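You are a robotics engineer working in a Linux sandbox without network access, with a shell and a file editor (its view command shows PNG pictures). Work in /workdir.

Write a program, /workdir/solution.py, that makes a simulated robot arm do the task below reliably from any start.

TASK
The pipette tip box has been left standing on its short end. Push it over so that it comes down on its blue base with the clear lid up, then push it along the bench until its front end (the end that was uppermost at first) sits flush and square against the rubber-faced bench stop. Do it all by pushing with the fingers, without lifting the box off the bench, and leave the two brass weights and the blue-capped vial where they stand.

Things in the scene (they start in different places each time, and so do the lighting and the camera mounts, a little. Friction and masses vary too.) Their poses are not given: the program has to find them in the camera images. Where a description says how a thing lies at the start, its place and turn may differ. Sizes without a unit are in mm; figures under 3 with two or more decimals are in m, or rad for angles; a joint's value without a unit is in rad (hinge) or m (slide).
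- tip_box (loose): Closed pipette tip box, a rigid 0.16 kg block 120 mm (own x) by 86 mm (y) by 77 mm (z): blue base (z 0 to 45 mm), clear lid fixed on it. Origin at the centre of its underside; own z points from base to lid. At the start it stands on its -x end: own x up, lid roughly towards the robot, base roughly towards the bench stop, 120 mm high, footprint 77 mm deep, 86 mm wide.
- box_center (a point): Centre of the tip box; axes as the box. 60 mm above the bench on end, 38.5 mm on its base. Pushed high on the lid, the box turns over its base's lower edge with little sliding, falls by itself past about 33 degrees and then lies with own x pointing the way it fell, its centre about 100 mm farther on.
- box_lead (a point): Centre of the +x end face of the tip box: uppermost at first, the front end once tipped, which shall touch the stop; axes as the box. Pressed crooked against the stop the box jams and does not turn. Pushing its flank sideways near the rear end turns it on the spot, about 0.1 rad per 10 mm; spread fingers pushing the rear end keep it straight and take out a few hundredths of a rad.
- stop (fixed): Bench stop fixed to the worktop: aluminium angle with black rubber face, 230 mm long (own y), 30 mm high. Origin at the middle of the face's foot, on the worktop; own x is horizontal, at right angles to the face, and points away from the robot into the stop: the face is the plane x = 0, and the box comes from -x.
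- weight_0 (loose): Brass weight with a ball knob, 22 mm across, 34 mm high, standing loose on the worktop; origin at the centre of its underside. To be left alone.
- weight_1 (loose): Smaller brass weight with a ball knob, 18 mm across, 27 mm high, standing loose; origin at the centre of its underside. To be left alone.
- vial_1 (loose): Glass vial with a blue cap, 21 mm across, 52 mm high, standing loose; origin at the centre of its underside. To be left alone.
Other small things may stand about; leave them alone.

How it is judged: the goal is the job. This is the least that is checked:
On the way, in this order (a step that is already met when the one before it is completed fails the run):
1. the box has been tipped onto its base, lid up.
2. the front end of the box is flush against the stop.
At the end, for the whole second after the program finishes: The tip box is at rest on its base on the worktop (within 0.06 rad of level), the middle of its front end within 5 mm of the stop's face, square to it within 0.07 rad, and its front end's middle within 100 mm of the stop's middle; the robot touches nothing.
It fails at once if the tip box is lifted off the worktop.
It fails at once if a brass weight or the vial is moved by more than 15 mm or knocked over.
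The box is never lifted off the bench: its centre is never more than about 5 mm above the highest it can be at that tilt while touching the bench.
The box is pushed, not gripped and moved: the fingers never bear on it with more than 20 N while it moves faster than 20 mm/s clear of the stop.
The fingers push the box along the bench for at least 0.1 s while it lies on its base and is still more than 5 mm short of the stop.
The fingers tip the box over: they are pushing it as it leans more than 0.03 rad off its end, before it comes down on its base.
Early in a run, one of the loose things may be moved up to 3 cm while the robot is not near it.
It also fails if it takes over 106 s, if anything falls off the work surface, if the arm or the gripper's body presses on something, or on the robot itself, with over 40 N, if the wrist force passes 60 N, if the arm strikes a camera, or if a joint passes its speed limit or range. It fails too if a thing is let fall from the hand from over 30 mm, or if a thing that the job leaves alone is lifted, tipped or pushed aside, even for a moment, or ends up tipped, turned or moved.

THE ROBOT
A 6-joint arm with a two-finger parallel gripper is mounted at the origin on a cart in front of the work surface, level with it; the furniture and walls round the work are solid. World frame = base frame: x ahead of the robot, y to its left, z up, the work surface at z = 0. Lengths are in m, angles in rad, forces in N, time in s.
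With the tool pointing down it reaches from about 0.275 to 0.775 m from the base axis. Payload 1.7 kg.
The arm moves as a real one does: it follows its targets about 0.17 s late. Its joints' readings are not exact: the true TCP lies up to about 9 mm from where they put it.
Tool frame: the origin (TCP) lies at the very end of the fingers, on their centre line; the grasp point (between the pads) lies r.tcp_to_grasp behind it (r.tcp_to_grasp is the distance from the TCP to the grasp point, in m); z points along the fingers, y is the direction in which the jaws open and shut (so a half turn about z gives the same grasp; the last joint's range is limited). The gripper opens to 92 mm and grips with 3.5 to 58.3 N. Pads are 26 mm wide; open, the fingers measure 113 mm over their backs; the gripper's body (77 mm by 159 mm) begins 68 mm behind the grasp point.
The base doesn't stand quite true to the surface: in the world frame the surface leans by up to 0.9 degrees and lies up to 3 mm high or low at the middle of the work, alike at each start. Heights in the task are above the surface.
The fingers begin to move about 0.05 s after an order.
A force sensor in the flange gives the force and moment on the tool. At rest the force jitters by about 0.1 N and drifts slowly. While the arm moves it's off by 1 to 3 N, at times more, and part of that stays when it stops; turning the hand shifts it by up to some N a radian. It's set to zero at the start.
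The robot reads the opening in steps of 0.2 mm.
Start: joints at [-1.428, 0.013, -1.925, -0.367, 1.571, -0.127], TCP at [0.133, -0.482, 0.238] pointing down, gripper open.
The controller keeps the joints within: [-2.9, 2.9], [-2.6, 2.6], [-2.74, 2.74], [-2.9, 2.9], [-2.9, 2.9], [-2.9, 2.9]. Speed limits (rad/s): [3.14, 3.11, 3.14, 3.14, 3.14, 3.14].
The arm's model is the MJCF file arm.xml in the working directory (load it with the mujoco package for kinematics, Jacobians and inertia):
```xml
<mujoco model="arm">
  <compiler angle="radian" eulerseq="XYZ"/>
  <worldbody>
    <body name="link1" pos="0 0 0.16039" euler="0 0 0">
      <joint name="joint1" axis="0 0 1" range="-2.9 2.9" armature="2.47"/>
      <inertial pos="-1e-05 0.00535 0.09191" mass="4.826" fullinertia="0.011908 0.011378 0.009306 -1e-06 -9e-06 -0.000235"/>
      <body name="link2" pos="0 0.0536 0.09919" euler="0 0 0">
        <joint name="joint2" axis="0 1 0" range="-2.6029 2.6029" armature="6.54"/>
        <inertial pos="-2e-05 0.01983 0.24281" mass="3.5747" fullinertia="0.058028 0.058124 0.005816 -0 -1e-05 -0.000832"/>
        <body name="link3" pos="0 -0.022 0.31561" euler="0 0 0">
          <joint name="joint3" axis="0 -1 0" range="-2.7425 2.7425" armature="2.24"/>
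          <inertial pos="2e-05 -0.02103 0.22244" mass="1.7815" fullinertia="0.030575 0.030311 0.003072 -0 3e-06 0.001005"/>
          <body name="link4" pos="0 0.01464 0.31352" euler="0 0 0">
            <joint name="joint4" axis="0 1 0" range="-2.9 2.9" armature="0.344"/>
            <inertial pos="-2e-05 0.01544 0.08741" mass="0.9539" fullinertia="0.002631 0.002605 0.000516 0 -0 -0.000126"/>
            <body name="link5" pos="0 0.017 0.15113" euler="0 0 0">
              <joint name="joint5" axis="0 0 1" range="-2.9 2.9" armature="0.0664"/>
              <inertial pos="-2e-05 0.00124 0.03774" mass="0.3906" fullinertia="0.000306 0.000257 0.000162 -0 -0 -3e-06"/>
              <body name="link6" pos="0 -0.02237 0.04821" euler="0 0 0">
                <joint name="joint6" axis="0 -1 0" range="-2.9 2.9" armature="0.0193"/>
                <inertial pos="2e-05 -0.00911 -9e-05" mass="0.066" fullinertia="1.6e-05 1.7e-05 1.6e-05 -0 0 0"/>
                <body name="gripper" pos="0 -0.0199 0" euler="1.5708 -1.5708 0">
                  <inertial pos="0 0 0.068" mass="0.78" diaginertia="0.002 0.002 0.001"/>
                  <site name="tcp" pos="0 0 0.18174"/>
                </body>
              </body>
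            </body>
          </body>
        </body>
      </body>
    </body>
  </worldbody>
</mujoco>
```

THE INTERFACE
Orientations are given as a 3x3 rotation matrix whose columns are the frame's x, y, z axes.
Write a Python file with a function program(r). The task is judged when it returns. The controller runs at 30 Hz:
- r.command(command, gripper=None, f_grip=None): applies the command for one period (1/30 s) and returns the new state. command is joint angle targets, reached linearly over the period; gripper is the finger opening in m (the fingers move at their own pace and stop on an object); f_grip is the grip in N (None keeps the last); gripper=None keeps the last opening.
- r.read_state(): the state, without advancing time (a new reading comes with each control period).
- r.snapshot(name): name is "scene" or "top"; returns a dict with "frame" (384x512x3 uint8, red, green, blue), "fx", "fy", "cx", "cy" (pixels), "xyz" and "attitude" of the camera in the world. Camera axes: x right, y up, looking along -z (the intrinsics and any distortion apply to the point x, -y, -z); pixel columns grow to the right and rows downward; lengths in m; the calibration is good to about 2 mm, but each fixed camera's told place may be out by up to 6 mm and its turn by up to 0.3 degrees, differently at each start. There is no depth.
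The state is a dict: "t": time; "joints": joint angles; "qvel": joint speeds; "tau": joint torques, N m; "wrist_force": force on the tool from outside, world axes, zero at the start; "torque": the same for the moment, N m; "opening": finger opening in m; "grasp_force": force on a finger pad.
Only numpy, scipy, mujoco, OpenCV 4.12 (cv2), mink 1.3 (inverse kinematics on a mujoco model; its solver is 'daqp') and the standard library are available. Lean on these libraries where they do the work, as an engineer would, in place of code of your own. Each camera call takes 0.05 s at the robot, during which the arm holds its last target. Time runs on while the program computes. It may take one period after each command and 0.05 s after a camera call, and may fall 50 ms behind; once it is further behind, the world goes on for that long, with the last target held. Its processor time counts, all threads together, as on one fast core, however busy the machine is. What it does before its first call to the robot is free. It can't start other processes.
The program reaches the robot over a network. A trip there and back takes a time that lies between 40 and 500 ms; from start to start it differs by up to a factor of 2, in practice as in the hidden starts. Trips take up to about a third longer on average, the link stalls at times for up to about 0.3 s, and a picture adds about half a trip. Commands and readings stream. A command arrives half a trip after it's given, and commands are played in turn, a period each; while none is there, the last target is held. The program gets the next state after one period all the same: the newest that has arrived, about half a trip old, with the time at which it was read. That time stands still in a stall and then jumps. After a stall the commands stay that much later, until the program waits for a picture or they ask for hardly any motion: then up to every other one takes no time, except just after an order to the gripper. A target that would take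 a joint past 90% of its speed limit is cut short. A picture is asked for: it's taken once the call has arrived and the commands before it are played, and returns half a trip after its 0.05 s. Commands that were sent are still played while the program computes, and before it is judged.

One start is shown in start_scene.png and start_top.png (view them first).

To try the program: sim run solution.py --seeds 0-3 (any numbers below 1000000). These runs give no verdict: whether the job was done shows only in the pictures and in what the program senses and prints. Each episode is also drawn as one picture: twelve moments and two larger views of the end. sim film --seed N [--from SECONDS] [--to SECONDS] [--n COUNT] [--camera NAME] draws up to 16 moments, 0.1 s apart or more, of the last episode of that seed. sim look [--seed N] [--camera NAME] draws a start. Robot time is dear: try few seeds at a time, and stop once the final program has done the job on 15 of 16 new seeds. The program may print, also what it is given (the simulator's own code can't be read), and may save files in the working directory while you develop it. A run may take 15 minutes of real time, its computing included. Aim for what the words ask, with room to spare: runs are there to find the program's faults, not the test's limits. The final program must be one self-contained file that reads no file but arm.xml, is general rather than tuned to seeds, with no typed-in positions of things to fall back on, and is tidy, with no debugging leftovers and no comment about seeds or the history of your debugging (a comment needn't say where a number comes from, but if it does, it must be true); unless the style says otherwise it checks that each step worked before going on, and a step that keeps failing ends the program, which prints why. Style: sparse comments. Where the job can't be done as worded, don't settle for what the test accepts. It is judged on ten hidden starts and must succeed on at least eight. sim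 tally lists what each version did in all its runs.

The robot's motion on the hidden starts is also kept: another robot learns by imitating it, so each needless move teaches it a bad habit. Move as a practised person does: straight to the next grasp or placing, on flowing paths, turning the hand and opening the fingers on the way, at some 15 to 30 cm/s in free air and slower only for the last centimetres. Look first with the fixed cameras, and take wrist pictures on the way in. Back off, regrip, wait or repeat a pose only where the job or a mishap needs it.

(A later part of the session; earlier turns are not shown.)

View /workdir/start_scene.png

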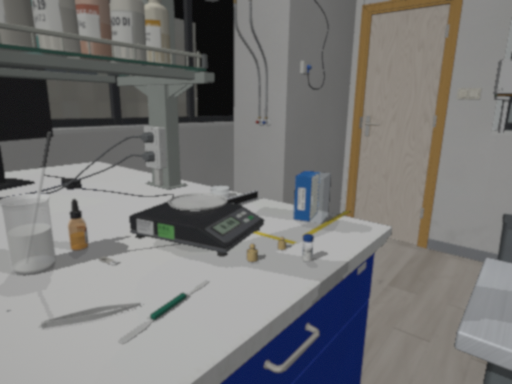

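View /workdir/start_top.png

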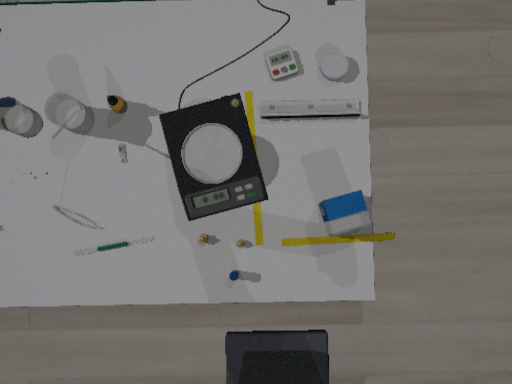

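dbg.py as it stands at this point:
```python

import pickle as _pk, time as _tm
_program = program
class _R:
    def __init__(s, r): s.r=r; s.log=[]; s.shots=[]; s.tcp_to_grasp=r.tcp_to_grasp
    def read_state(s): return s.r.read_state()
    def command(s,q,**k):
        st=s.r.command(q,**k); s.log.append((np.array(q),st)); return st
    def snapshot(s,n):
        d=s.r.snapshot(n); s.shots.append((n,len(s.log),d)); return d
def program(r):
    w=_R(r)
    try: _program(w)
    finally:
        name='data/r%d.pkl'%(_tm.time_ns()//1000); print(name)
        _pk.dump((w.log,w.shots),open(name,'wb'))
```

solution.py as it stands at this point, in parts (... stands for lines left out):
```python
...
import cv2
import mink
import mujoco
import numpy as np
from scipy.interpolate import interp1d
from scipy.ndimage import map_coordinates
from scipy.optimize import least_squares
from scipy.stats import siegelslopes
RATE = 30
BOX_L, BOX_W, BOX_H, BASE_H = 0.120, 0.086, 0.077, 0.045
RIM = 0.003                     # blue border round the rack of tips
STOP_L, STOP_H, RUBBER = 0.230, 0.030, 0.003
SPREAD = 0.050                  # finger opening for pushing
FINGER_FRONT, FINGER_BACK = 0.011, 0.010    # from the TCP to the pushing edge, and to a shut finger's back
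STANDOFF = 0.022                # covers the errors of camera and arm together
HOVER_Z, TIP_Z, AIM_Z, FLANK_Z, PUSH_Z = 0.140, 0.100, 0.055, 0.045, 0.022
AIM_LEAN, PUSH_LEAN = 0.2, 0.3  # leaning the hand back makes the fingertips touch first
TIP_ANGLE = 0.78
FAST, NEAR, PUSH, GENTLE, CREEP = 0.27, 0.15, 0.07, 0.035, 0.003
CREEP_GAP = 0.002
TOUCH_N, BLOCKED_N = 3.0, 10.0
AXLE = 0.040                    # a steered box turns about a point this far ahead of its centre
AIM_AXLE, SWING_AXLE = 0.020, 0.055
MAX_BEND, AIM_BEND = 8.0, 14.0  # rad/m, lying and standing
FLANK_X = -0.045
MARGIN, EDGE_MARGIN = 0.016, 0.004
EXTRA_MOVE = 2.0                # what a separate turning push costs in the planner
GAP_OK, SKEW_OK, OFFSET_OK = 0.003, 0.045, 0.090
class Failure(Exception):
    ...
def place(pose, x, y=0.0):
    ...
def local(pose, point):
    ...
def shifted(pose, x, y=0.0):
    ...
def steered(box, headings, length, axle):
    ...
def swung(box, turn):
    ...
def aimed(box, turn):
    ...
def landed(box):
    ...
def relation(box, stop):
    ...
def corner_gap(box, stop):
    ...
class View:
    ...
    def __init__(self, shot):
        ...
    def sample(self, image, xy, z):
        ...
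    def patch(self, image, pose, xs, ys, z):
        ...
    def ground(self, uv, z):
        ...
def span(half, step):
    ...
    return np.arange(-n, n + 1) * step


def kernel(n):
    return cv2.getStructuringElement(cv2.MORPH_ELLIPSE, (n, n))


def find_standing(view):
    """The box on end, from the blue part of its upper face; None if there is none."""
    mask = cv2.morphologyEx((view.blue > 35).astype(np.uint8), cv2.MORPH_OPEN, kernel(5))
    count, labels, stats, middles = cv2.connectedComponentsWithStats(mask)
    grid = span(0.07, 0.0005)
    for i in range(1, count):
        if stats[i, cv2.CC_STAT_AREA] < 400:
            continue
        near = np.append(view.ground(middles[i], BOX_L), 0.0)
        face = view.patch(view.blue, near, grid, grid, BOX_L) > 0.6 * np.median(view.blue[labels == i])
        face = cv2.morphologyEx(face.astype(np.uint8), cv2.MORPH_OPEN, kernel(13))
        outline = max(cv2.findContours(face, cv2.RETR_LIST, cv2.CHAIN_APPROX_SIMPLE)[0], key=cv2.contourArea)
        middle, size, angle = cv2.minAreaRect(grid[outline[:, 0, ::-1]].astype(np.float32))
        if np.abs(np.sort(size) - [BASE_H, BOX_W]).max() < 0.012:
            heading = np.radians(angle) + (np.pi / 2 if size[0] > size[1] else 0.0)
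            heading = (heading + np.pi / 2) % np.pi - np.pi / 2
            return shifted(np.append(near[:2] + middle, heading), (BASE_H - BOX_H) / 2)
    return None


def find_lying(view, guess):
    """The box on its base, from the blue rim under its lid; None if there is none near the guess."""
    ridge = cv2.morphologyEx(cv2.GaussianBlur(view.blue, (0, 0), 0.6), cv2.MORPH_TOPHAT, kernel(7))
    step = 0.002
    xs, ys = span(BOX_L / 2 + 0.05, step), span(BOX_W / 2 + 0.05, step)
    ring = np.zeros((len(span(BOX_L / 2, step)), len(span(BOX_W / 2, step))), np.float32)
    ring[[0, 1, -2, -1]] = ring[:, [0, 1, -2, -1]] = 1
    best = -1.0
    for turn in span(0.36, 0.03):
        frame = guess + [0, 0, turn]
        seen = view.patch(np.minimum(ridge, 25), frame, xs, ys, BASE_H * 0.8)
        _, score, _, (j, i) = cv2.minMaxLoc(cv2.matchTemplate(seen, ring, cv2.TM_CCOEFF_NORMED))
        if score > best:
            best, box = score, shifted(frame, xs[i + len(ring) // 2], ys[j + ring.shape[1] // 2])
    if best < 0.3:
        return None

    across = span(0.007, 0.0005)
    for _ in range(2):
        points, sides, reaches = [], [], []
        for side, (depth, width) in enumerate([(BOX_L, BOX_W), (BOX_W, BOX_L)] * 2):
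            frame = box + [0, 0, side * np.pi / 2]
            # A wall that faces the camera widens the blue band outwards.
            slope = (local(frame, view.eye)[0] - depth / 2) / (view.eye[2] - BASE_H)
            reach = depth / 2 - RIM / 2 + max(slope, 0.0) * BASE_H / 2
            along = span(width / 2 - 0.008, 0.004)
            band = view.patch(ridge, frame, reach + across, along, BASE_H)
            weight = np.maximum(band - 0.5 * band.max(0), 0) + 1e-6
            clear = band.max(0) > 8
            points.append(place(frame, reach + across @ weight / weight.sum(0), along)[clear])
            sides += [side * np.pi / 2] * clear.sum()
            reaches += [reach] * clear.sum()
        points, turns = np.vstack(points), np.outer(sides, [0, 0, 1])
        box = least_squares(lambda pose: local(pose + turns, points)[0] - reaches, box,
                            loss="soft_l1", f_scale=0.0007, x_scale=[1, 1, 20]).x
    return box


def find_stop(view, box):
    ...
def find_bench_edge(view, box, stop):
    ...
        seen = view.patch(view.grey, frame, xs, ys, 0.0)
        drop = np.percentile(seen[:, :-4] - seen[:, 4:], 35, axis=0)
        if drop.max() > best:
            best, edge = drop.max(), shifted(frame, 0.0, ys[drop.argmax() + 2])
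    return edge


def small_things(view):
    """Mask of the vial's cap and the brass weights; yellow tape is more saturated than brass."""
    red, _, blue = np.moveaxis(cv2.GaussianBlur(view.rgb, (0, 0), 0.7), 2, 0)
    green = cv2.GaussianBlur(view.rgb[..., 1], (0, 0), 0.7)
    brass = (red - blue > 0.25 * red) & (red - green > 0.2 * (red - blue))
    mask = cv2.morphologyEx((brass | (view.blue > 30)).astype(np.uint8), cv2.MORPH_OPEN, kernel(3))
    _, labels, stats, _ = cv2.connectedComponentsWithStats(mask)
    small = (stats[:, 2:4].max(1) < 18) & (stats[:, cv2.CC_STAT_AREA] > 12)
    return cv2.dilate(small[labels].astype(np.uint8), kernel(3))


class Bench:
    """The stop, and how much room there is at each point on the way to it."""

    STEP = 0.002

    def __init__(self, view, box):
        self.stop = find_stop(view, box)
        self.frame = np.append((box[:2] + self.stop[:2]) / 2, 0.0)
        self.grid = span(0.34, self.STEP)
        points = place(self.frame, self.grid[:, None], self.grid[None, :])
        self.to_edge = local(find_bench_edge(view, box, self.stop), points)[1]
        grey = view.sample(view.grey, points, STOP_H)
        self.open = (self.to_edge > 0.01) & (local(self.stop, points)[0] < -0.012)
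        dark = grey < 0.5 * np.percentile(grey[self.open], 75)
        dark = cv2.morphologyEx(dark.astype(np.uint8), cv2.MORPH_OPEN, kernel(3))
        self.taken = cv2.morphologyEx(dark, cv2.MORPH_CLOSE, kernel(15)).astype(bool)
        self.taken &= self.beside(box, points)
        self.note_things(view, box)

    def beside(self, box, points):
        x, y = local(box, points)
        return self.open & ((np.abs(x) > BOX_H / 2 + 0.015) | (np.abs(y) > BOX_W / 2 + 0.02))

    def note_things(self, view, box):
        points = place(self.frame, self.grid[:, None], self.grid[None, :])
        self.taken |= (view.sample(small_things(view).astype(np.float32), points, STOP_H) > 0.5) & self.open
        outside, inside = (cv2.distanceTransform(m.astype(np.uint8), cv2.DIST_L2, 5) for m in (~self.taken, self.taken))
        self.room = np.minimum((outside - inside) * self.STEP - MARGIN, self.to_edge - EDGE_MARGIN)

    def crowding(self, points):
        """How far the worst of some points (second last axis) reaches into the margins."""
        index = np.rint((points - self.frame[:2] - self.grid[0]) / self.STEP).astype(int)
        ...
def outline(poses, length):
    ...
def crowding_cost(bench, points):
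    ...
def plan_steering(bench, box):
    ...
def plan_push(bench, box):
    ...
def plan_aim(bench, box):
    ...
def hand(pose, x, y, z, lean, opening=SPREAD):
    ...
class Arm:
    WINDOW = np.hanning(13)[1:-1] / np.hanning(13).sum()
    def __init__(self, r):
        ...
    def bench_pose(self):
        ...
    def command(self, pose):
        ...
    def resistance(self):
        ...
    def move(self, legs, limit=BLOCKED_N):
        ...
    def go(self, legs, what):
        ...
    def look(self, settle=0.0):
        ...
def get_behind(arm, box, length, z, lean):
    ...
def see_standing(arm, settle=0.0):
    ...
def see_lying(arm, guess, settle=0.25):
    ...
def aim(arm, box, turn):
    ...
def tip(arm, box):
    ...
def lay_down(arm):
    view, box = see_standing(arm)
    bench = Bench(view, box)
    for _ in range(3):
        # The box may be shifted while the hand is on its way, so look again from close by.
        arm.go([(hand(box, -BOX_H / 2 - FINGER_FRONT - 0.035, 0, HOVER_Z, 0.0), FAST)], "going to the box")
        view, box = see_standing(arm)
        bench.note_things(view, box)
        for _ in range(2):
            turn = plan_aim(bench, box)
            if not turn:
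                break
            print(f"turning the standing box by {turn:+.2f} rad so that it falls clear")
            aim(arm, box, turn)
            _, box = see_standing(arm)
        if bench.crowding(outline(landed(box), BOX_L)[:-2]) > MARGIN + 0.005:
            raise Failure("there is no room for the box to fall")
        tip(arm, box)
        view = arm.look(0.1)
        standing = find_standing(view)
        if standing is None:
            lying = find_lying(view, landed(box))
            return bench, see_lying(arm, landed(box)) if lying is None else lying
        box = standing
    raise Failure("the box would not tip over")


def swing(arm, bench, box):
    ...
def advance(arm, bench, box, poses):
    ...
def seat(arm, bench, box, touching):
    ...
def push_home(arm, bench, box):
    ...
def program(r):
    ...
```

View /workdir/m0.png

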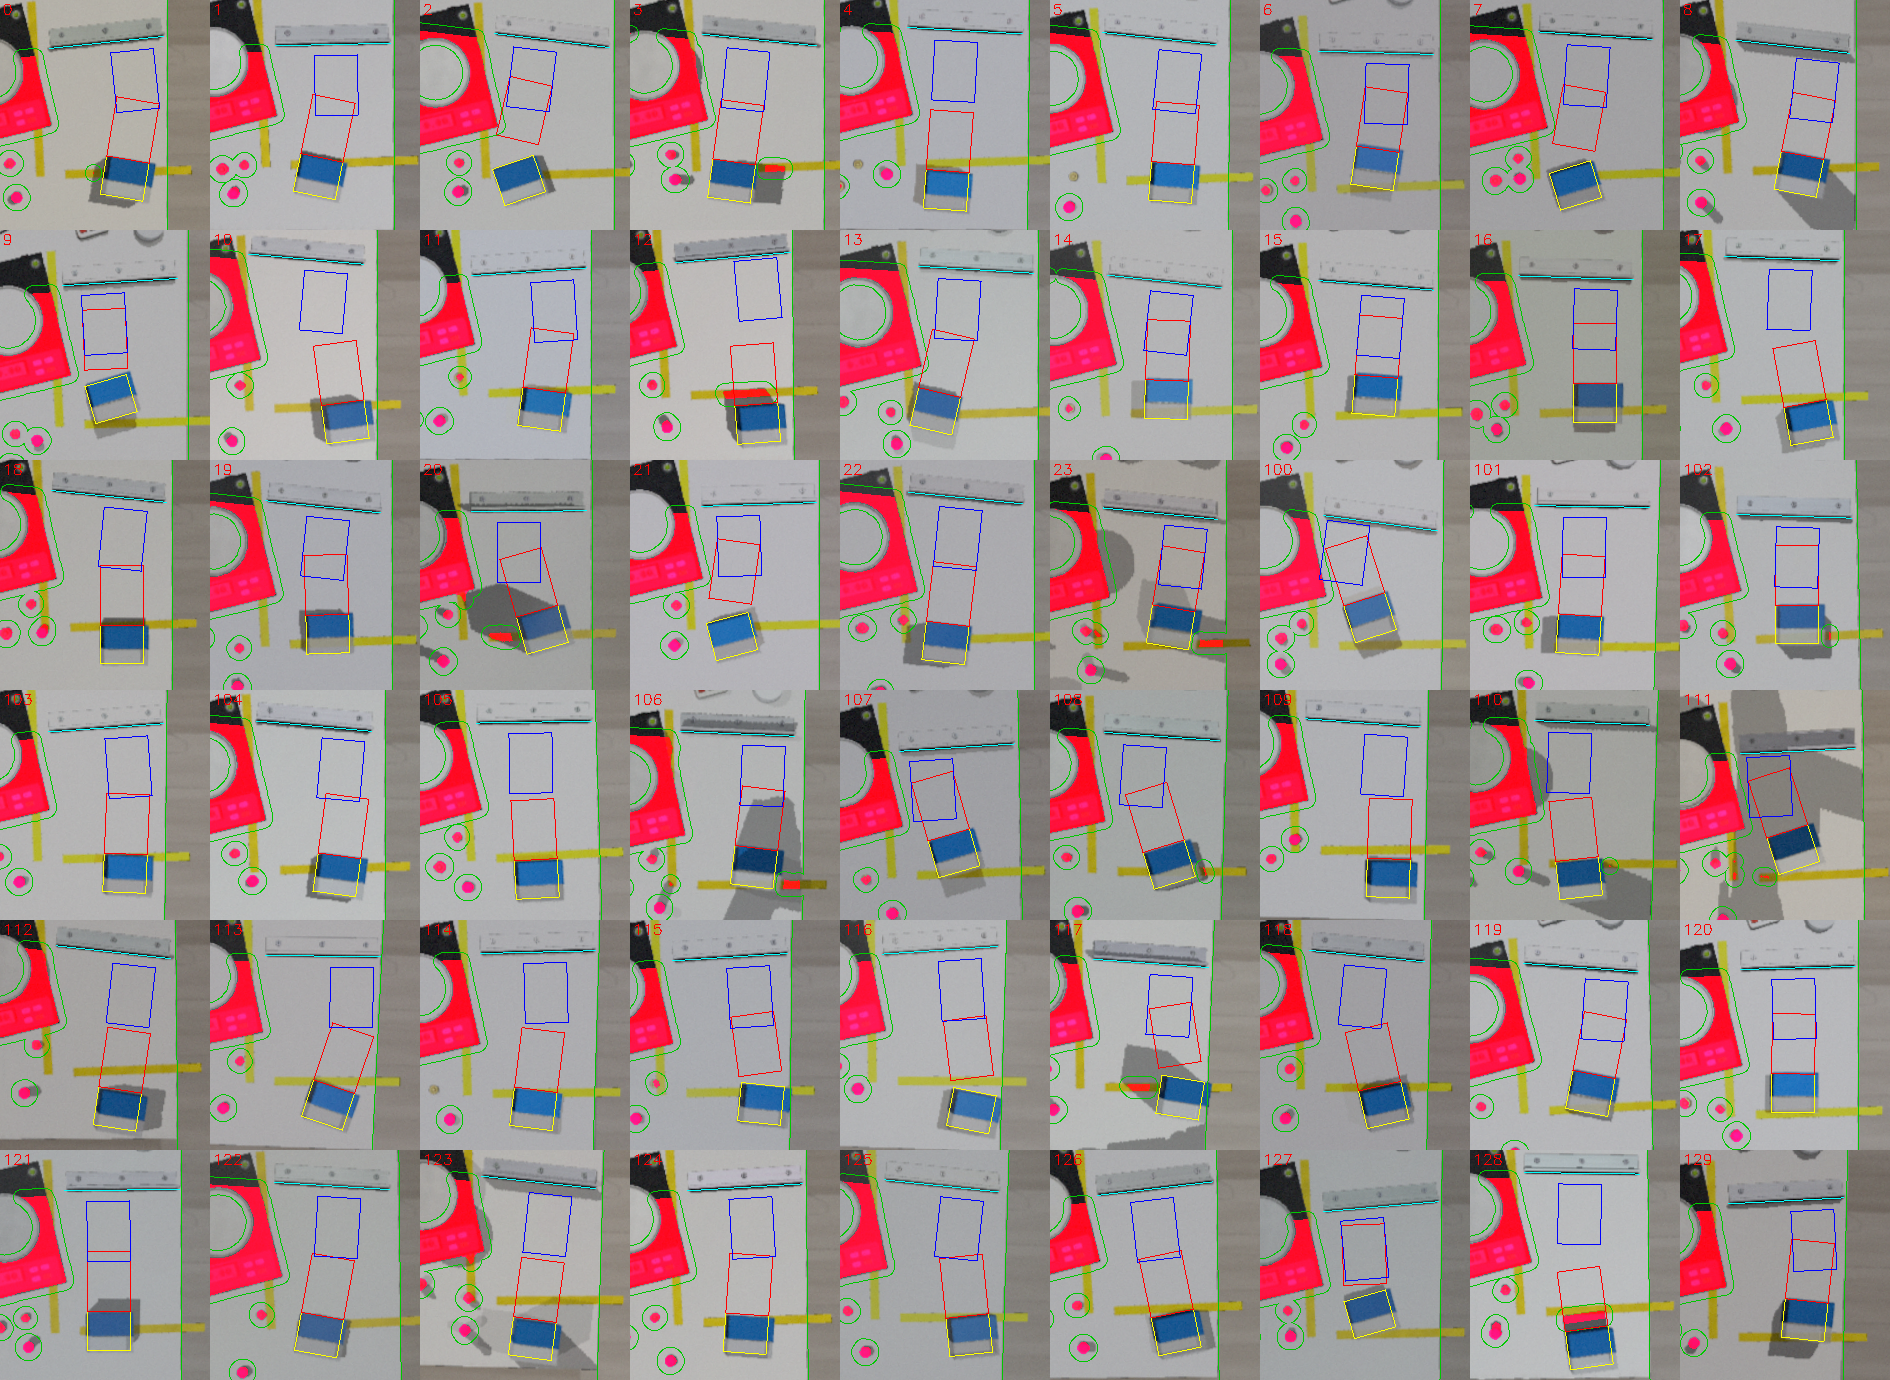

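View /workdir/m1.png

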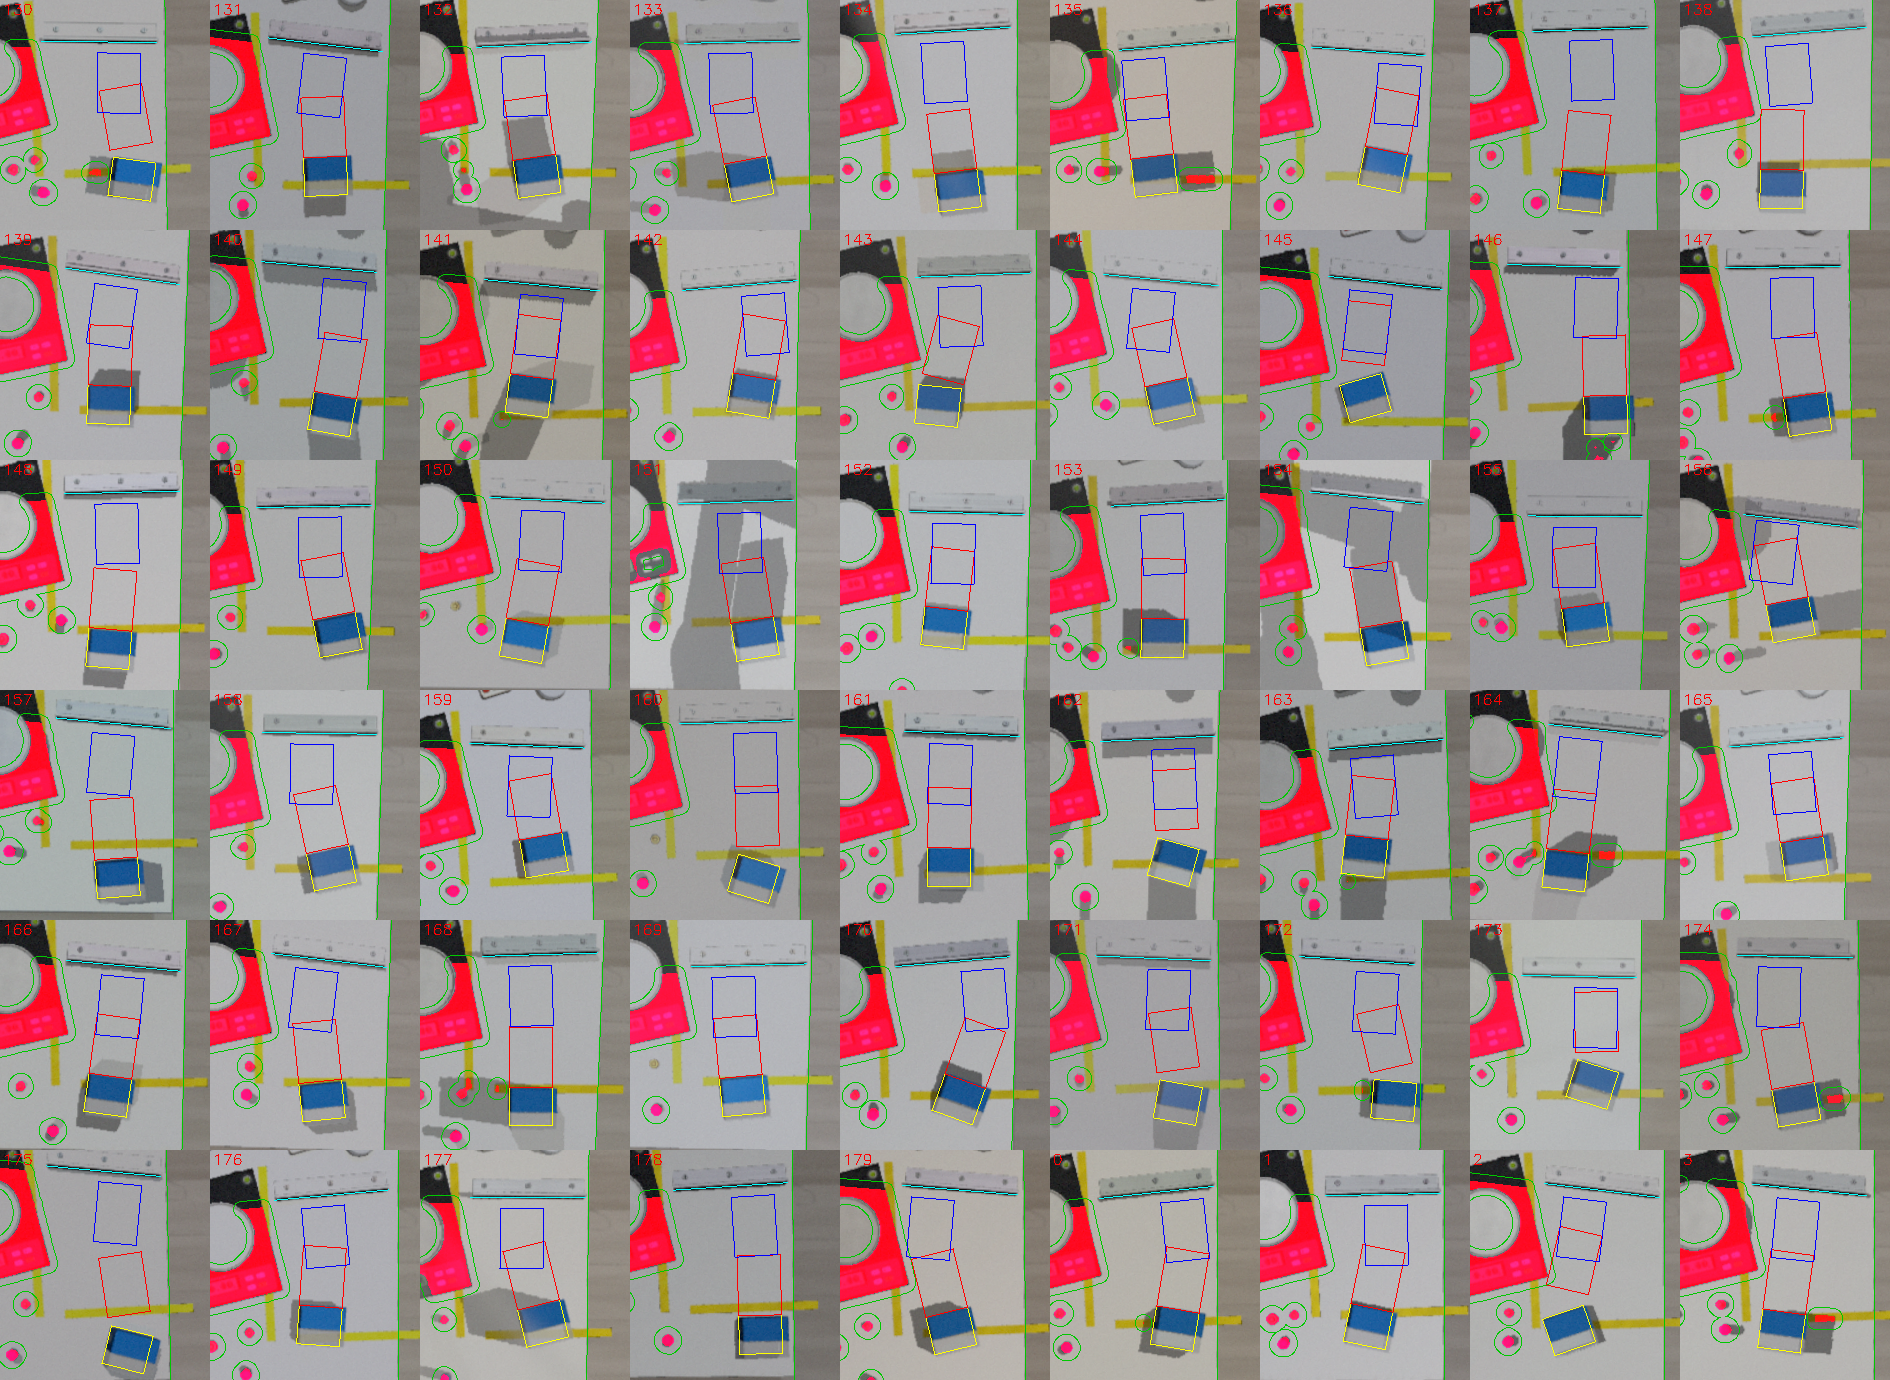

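```bash
cd /workdir; python3 - <<'E'
s=open('solution.py').read()
def rep(a,b,new):
    global s
    i=s.index(a); j=s.index(b,i); s=s[:i]+new+s[j:]
rep('def find_standing','def find_lying','''def wall_width(view, frame, depth, height):
    """How wide the wall `depth` ahead of a frame looks in the plane of its top; 0 if it is hidden."""
    return max(local(frame, view.eye)[0] - depth, 0.0) * height / view.eye[2]


def find_standing(view):
    """The box on end, from the outline of its blue base; None if there is none."""
    hue = view.blue / (view.rgb[..., 2] + view.rgb[..., 0] + 20)
    mask = cv2.morphologyEx((hue > 0.2).astype(np.uint8), cv2.MORPH_OPEN, kernel(7))
    count, _, stats, middles = cv2.connectedComponentsWithStats(mask)
    grid = span(0.07, 0.0005)
    for i in range(1, count):
        if stats[i, cv2.CC_STAT_AREA] < 400:
            continue
        near = np.append(view.ground(middles[i], BOX_L), 0.0)
        face = (view.patch(hue, near, grid, grid, BOX_L) > 0.22).astype(np.uint8)
        contours = cv2.findContours(cv2.morphologyEx(face, cv2.MORPH_OPEN, kernel(13)),
                                    cv2.RETR_LIST, cv2.CHAIN_APPROX_SIMPLE)[0]
        contour = max(contours, key=cv2.contourArea)
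        middle, size, angle = cv2.minAreaRect(grid[contour[:, 0, ::-1]].astype(np.float32))
        if np.abs(np.sort(size) - [BASE_H + 0.005, BOX_W + 0.005]).max() < 0.016:
            heading = np.radians(angle) + (np.pi / 2 if size[0] > size[1] else 0.0)
            base = np.append(near[:2] + middle, (heading + np.pi / 2) % np.pi - np.pi / 2)
            front, left, right = (wall_width(view, base + [0, 0, turn], depth / 2, BOX_L)
                                  for turn, depth in ((0, BASE_H), (np.pi / 2, BOX_W), (-np.pi / 2, BOX_W)))
            return shifted(base, (BASE_H - BOX_H - front) / 2, (right - left) / 2)
    return None


''')
rep('            # A wall that faces','            along =','''            reach = (depth - RIM + wall_width(view, frame, depth / 2, BASE_H)) / 2
''')
rep('def small_things','    mask = cv2.morphologyEx((brass','''def small_things(view):
    """Mask of the vial's cap and the brass weights; brass is redder than the yellow tape."""
    white = np.percentile(view.rgb[::4, ::4], 80, axis=(0, 1))
    red, green, blue = np.moveaxis(cv2.GaussianBlur(view.rgb, (0, 0), 0.7) / white, 2, 0)
    brass = (red - blue > 0.25 * red) & (red - green > 0.2 * (red - blue))
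''')
rep('    def __init__(self, view, box):','        outside, inside','''    def __init__(self, view, box):
        self.stop = find_stop(view, box)
        self.frame = np.append((box[:2] + self.stop[:2]) / 2, 0.0)
        self.grid = span(0.34, self.STEP)
        self.points = place(self.frame, self.grid[:, None], self.grid[None, :])
        self.to_edge = local(find_bench_edge(view, box, self.stop), self.points)[1]
        self.open = (self.to_edge > 0.01) & (local(self.stop, self.points)[0] < -0.012)

        # Large black things, such as the balance.
        light = view.sample(view.rgb.max(2), self.points, STOP_H)
        dark = (light < 0.43 * np.percentile(light[self.open], 75)) & self.open
        dark = cv2.morphologyEx(dark.astype(np.uint8), cv2.MORPH_OPEN, kernel(3))
        taken = np.zeros_like(dark)
        for contour in cv2.findContours(dark, cv2.RETR_EXTERNAL, cv2.CHAIN_APPROX_SIMPLE)[0]:
            if cv2.contourArea(contour) * self.STEP ** 2 > BOX_W ** 2:
                cv2.fillConvexPoly(taken, cv2.convexHull(contour), 1)
        self.taken = taken.astype(bool)
        self.note_things(view)

    def note_things(self, view):
        self.taken |= (view.sample(small_things(view).astype(np.float32), self.points, STOP_H) > 0.5) & self.open
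''')
s=s.replace('bench.note_things(view, box)','bench.note_things(view)')
open('solution.py','w').write(s)
E
python3 t1.py | head -40
cat > dbg.py <<'E'

import pickle as _pk, time as _tm
_program = program
np.set_printoptions(precision=4, suppress=True)
class _R:
    def __init__(s, r): s.r=r; s.log=[]; s.shots=[]
    def read_state(s): return s.r.read_state()
    def command(s,q,**k):
        st=s.r.command(q,**k); s.log.append((np.array(q),st)); return st
    def snapshot(s,n):
        d=s.r.snapshot(n); s.shots.append((n,len(s.log),d)); return d
_G={}
_Arm=Arm
class Arm(_Arm):
    def __init__(s,r): super().__init__(r); _G['a']=s
    def move(s,legs,limit=BLOCKED_N):
        ok=super().move(legs,limit)
        if limit==TOUCH_N: print('   seat felt',not ok,'left of creep %.1f mm'%(1e3*np.linalg.norm(s.pose[:2]-legs[-1][0][:2])))
        return ok
_fs=find_stop
def find_stop(*a): _G['s']=_fs(*a); return _G['s']
def _wrap(f,name):
    def g(*a):
        b=f(*a)
        if b is not None:
            A=_G['a']; bb=landed(b) if name=='stand' else b
            print('  ',name,'t=%.1f'%A.r.read_state()['t'],b,'rel',np.array(relation(bb,_G['s'])) if 's' in _G else '','hand',np.r_[local(b,A.pose),A.pose[3]-b[2]])
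        return b
    return g
find_standing=_wrap(find_standing,'stand'); find_lying=_wrap(find_lying,'lying')
def program(r):
    w=_R(r)
    try: _program(w)
    finally:
        name='data/r%d.pkl'%(_tm.time_ns()//1000); print(name)
        _pk.dump((w.log,w.shots),open(name,'wb'))
E
cat solution.py dbg.py > dev.py; sim run dev.py --seeds 0-3
```

View /workdir/m1.png

```text
2 [0.144 0.1   0.448] turn -0.56 cost 2.4 [0.022 0.03  0.   ] 0.15 0.07
7 [0.154 0.077 0.363] turn -0.48 cost 0.0 [0.022 0.012 0.   ] 0.16 0.07
9 [0.077 0.067 0.219] turn -0.24 cost 0.0 [0.022 0.036 0.   ] 0.15 0.07
21 [0.109 0.098 0.227] turn -0.40 cost 0.2 [0.022 0.042 0.   ] 0.15 0.07
100 [0.047 0.062 0.444] turn 0.00 cost 23.3 [0.008 0.062 0.   ] 0.15 0.02
104 [ 0.134 -0.083 -0.042] turn 0.00 cost 2.8 [ 0.022 -0.064  0.   ] 0.15 0.00
111 [0.043 0.058 0.265] turn 0.00 cost 2.5 [0.008 0.057 0.   ] 0.15 0.01
113 [ 0.148 -0.065 -0.315] turn 0.00 cost 2.9 [ 0.022 -0.062  0.   ] 0.15 0.01
115 [ 0.142 -0.073 -0.177] turn 0.24 cost 0.0 [ 0.022 -0.039  0.   ] 0.15 0.06
116 [ 0.174 -0.085 -0.266] turn 0.32 cost 0.0 [ 0.022 -0.041  0.   ] 0.16 0.06
117 [ 0.106 -0.095 -0.104] turn 0.32 cost 0.4 [ 0.022 -0.047  0.   ] 0.15 0.06
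127 [0.056 0.071 0.189] turn -0.16 cost 0.4 [0.022 0.05  0.   ] 0.15 0.05
130 [ 0.117 -0.09  -0.129] turn 0.32 cost 0.1 [ 0.022 -0.042  0.   ] 0.15 0.06
135 [0.097 0.07  0.037] turn 0.00 cost 2.4 [ 0.022  0.066 -0.   ] 0.15 0.00
136 [ 0.077 -0.07  -0.125] turn 0.00 cost 2.9 [ 0.022 -0.07   0.   ] 0.16 0.01
143 [ 0.102  0.057 -0.141] turn -0.16 cost 0.4 [0.022 0.027 0.   ] 0.16 0.06
145 [0.088 0.075 0.395] turn -0.40 cost 0.0 [0.022 0.027 0.   ] 0.16 0.07
146 [ 0.137 -0.086  0.051] turn 0.16 cost 0.5 [ 0.022 -0.046  0.   ] 0.15 0.06
156 [0.046 0.043 0.309] turn 0.00 cost 2.7 [0.008 0.042 0.   ] 0.15 0.01
160 [ 0.166 -0.079 -0.325] turn 0.32 cost 0.0 [ 0.022 -0.039  0.   ] 0.16 0.06
162 [ 0.099 -0.069 -0.316] turn 0.32 cost 0.0 [ 0.022 -0.029  0.   ] 0.16 0.06
164 [ 0.13   0.047 -0.009] turn 0.00 cost 2.4 [0.022 0.045 0.   ] 0.16 0.00
170 [ 0.131 -0.055 -0.426] turn 0.00 cost 1.8 [ 0.022 -0.056  0.   ] 0.15 0.00
171 [ 0.13  -0.087 -0.14 ] turn 0.32 cost 0.1 [ 0.022 -0.038  0.   ] 0.15 0.07
172 [ 0.116 -0.096 -0.025] turn 0.32 cost 0.3 [ 0.022 -0.043  0.   ] 0.15 0.06
173 [ 0.064 -0.078 -0.284] turn 0.32 cost 0.2 [ 0.022 -0.037  0.   ] 0.15 0.05
175 [ 0.197 -0.108 -0.162] turn 0.40 cost 0.0 [ 0.022 -0.038  0.   ] 0.15 0.06
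179 [0.132 0.045 0.328] turn 0.00 cost 2.9 [0.022 0.053 0.   ] 0.15 0.01
[ 0.60404719 -0.14798698 -0.16804307]
[ 0.60473699 -0.14770429 -0.1654135 ] (np.float64(0.09980721721323443), np.float64(-0.06409921647680138), np.float64(-0.27122513574235785)) None 0.0354582100000016
[ 0.60475671 -0.14771017 -0.16686084] (np.float64(0.09981155806050356), np.float64(-0.06419078832171672), np.float64(-0.27267246792069216)) None 0.033001099999999894
[ 0.66615666 -0.15719451  0.10365353] (np.float64(0.037540108927879484), np.float64(-0.06407792158234173), np.float64(-0.002158106012160793)) None 0.03519449000000208
seed 0: ran (20.24 s, 0.33 s of it while the program computed)
  peaks (forces smoothed over 0.04 s; joint_speed as a share of its limit): {'wrist_N': 10.88, 'joint_speed': 0.51}
  printed:
       stand t=0.2 [ 0.4897 -0.0237  0.3267] rel  hand [-0.4846 -0.3193 -1.6277]
       stand t=2.9 [ 0.4897 -0.0236  0.3266] rel [0.1437 0.1004 0.4479] hand [-0.0845 -0.0001  0.0001]
    turning the standing box by -0.56 rad so that it falls clear
       stand t=6.5 [ 0.5248 -0.0176  0.0701] rel [0.0968 0.072  0.1914] hand [-0.0591  0.0265 -0.3035]
    turning the standing box by -0.48 rad so that it falls clear
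       stand t=9.9 [ 0.5625 -0.0153 -0.404 ] rel [ 0.063   0.0046 -0.2827] hand [-0.0695  0.0005 -0.0059]
       lying t=12.7 [ 0.6544 -0.0548 -0.4078] rel [ 0.0617  0.0038 -0.2864] hand [-0.0945 -0.0002  0.0037]
       lying t=15.4 [ 0.6896 -0.0752 -0.1279] rel [ 0.0219  0.0043 -0.0066] hand [-0.0711 -0.0013  0.0066]
       seat felt False left of creep 0.0 mm
       lying t=18.9 [ 0.7127 -0.0787 -0.12  ] rel [-0.0015  0.0041  0.0013] hand [-0.1156 -0.0012  0.0052]
    front end: gap -1.5 mm, skew +0.001 rad, +4 mm off the middle
    done: the box lies flush against the stop
    data/r1799214174114878.pkl
seed 1: ran (18.23 s, 0.17 s of it while the program computed)
  peaks (forces smoothed over 0.04 s; joint_speed as a share of its limit): {'wrist_N': 7.04, 'joint_speed': 0.6}
  printed:
       stand t=0.2 [ 0.484  -0.1213 -0.1674] rel  hand [-0.2858 -0.4137 -1.1336]
       stand t=2.8 [ 0.4841 -0.1215 -0.1686] rel [ 0.1222 -0.051  -0.2743] hand [-0.0846  0.      0.0012]
       stand t=5.9 [ 0.5287 -0.1357 -0.1214] rel [ 0.0775 -0.0626 -0.2271] hand [-0.0406  0.0085 -0.0472]
       stand t=6.7 [ 0.5052 -0.1317 -0.157 ] rel [ 0.1018 -0.0616 -0.2627] hand [-0.0606 -0.0033  0.0357]
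       lying t=9.9 [ 0.6048 -0.1473 -0.158 ] rel [ 0.0996 -0.0621 -0.2637] hand [-0.0953 -0.0002  0.0009]
       lying t=13.1 [ 0.6751 -0.1518  0.1037] rel [ 0.0281 -0.0585 -0.002 ] hand [-0.0649 -0.0039  0.002 ]
       seat felt False left of creep 0.0 mm
       lying t=16.9 [ 0.7048 -0.1486  0.1074] rel [-0.0018 -0.0583  0.0017] hand [-0.1097 -0.004   0.0003]
    front end: gap -1.8 mm, skew +0.002 rad, -58 mm off the middle
    done: the box lies flush against the stop
    data/r1799214174266875.pkl
seed 2: ran (13.91 s, 0.16 s of it while the program computed)
  peaks (forces smoothed over 0.04 s; joint_speed as a share of its limit): {'wrist_N': 12.88, 'joint_speed': 0.38}
  printed:
       stand t=0.2 [ 0.4769 -0.0279 -0.1409] rel  hand [-0.2765 -0.4975 -1.1601]
       stand t=3.0 [ 0.4917 -0.0175 -0.1419] rel [ 0.114   0.0325 -0.0411] hand [-0.0977 -0.0125  0.001 ]
       lying t=6.1 [ 0.5896 -0.0313 -0.1439] rel [ 0.1137  0.0325 -0.0432] hand [-0.0934 -0.0003  0.0021]
       lying t=9.3 [ 0.6822 -0.0413 -0.0999] rel [0.0205 0.0346 0.0009] hand [-0.0725 -0.0001 -0.0009]
       seat felt True left of creep 0.1 mm
       lying t=12.6 [ 0.7038 -0.0434 -0.1028] rel [-0.0012  0.0345 -0.002 ] hand [-0.1168 -0.0004  0.0011]
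    front end: gap -1.2 mm, skew -0.002 rad, +35 mm off the middle
    done: the box lies flush against the stop
    data/r1799214172776638.pkl
seed 3: ran (13.87 s, 0.16 s of it while the program computed)
  peaks (forces smoothed over 0.04 s; joint_speed as a share of its limit): {'wrist_N': 13.68, 'joint_speed': 0.37}
  printed:
       stand t=0.2 [ 0.4727 -0.07   -0.2054] rel  hand [-0.2483 -0.4722 -1.0956]
       stand t=2.9 [ 0.4936 -0.0782 -0.206 ] rel [ 0.0882 -0.0087 -0.2269] hand [-0.1067  0.0037  0.0006]
       lying t=6.0 [ 0.5893 -0.0976 -0.2013] rel [ 0.0889 -0.0077 -0.2223] hand [-0.0921 -0.0001 -0.0047]
       lying t=9.0 [ 0.652  -0.1103  0.023 ] rel [ 0.0249 -0.0083  0.002 ] hand [-0.0681 -0.0021 -0.002 ]
       seat felt True left of creep 0.0 mm
       lying t=12.5 [ 0.6782 -0.1095  0.0263] rel [-0.0013 -0.0078  0.0054] hand [-0.1124 -0.0016 -0.0074]
    front end: gap -1.3 mm, skew +0.005 rad, -8 mm off the middle
    done: the box lies flush against the stop
    data/r1799214171803501.pkl
seed 0 drawn, picture: /workdir/pics/film_29_0.png
seed 1 drawn, picture: /workdir/pics/film_29_1.png
seed 2 drawn, picture: /workdir/pics/film_29_2.png
seed 3 drawn, picture: /workdir/pics/film_29_3.png
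4 run
```

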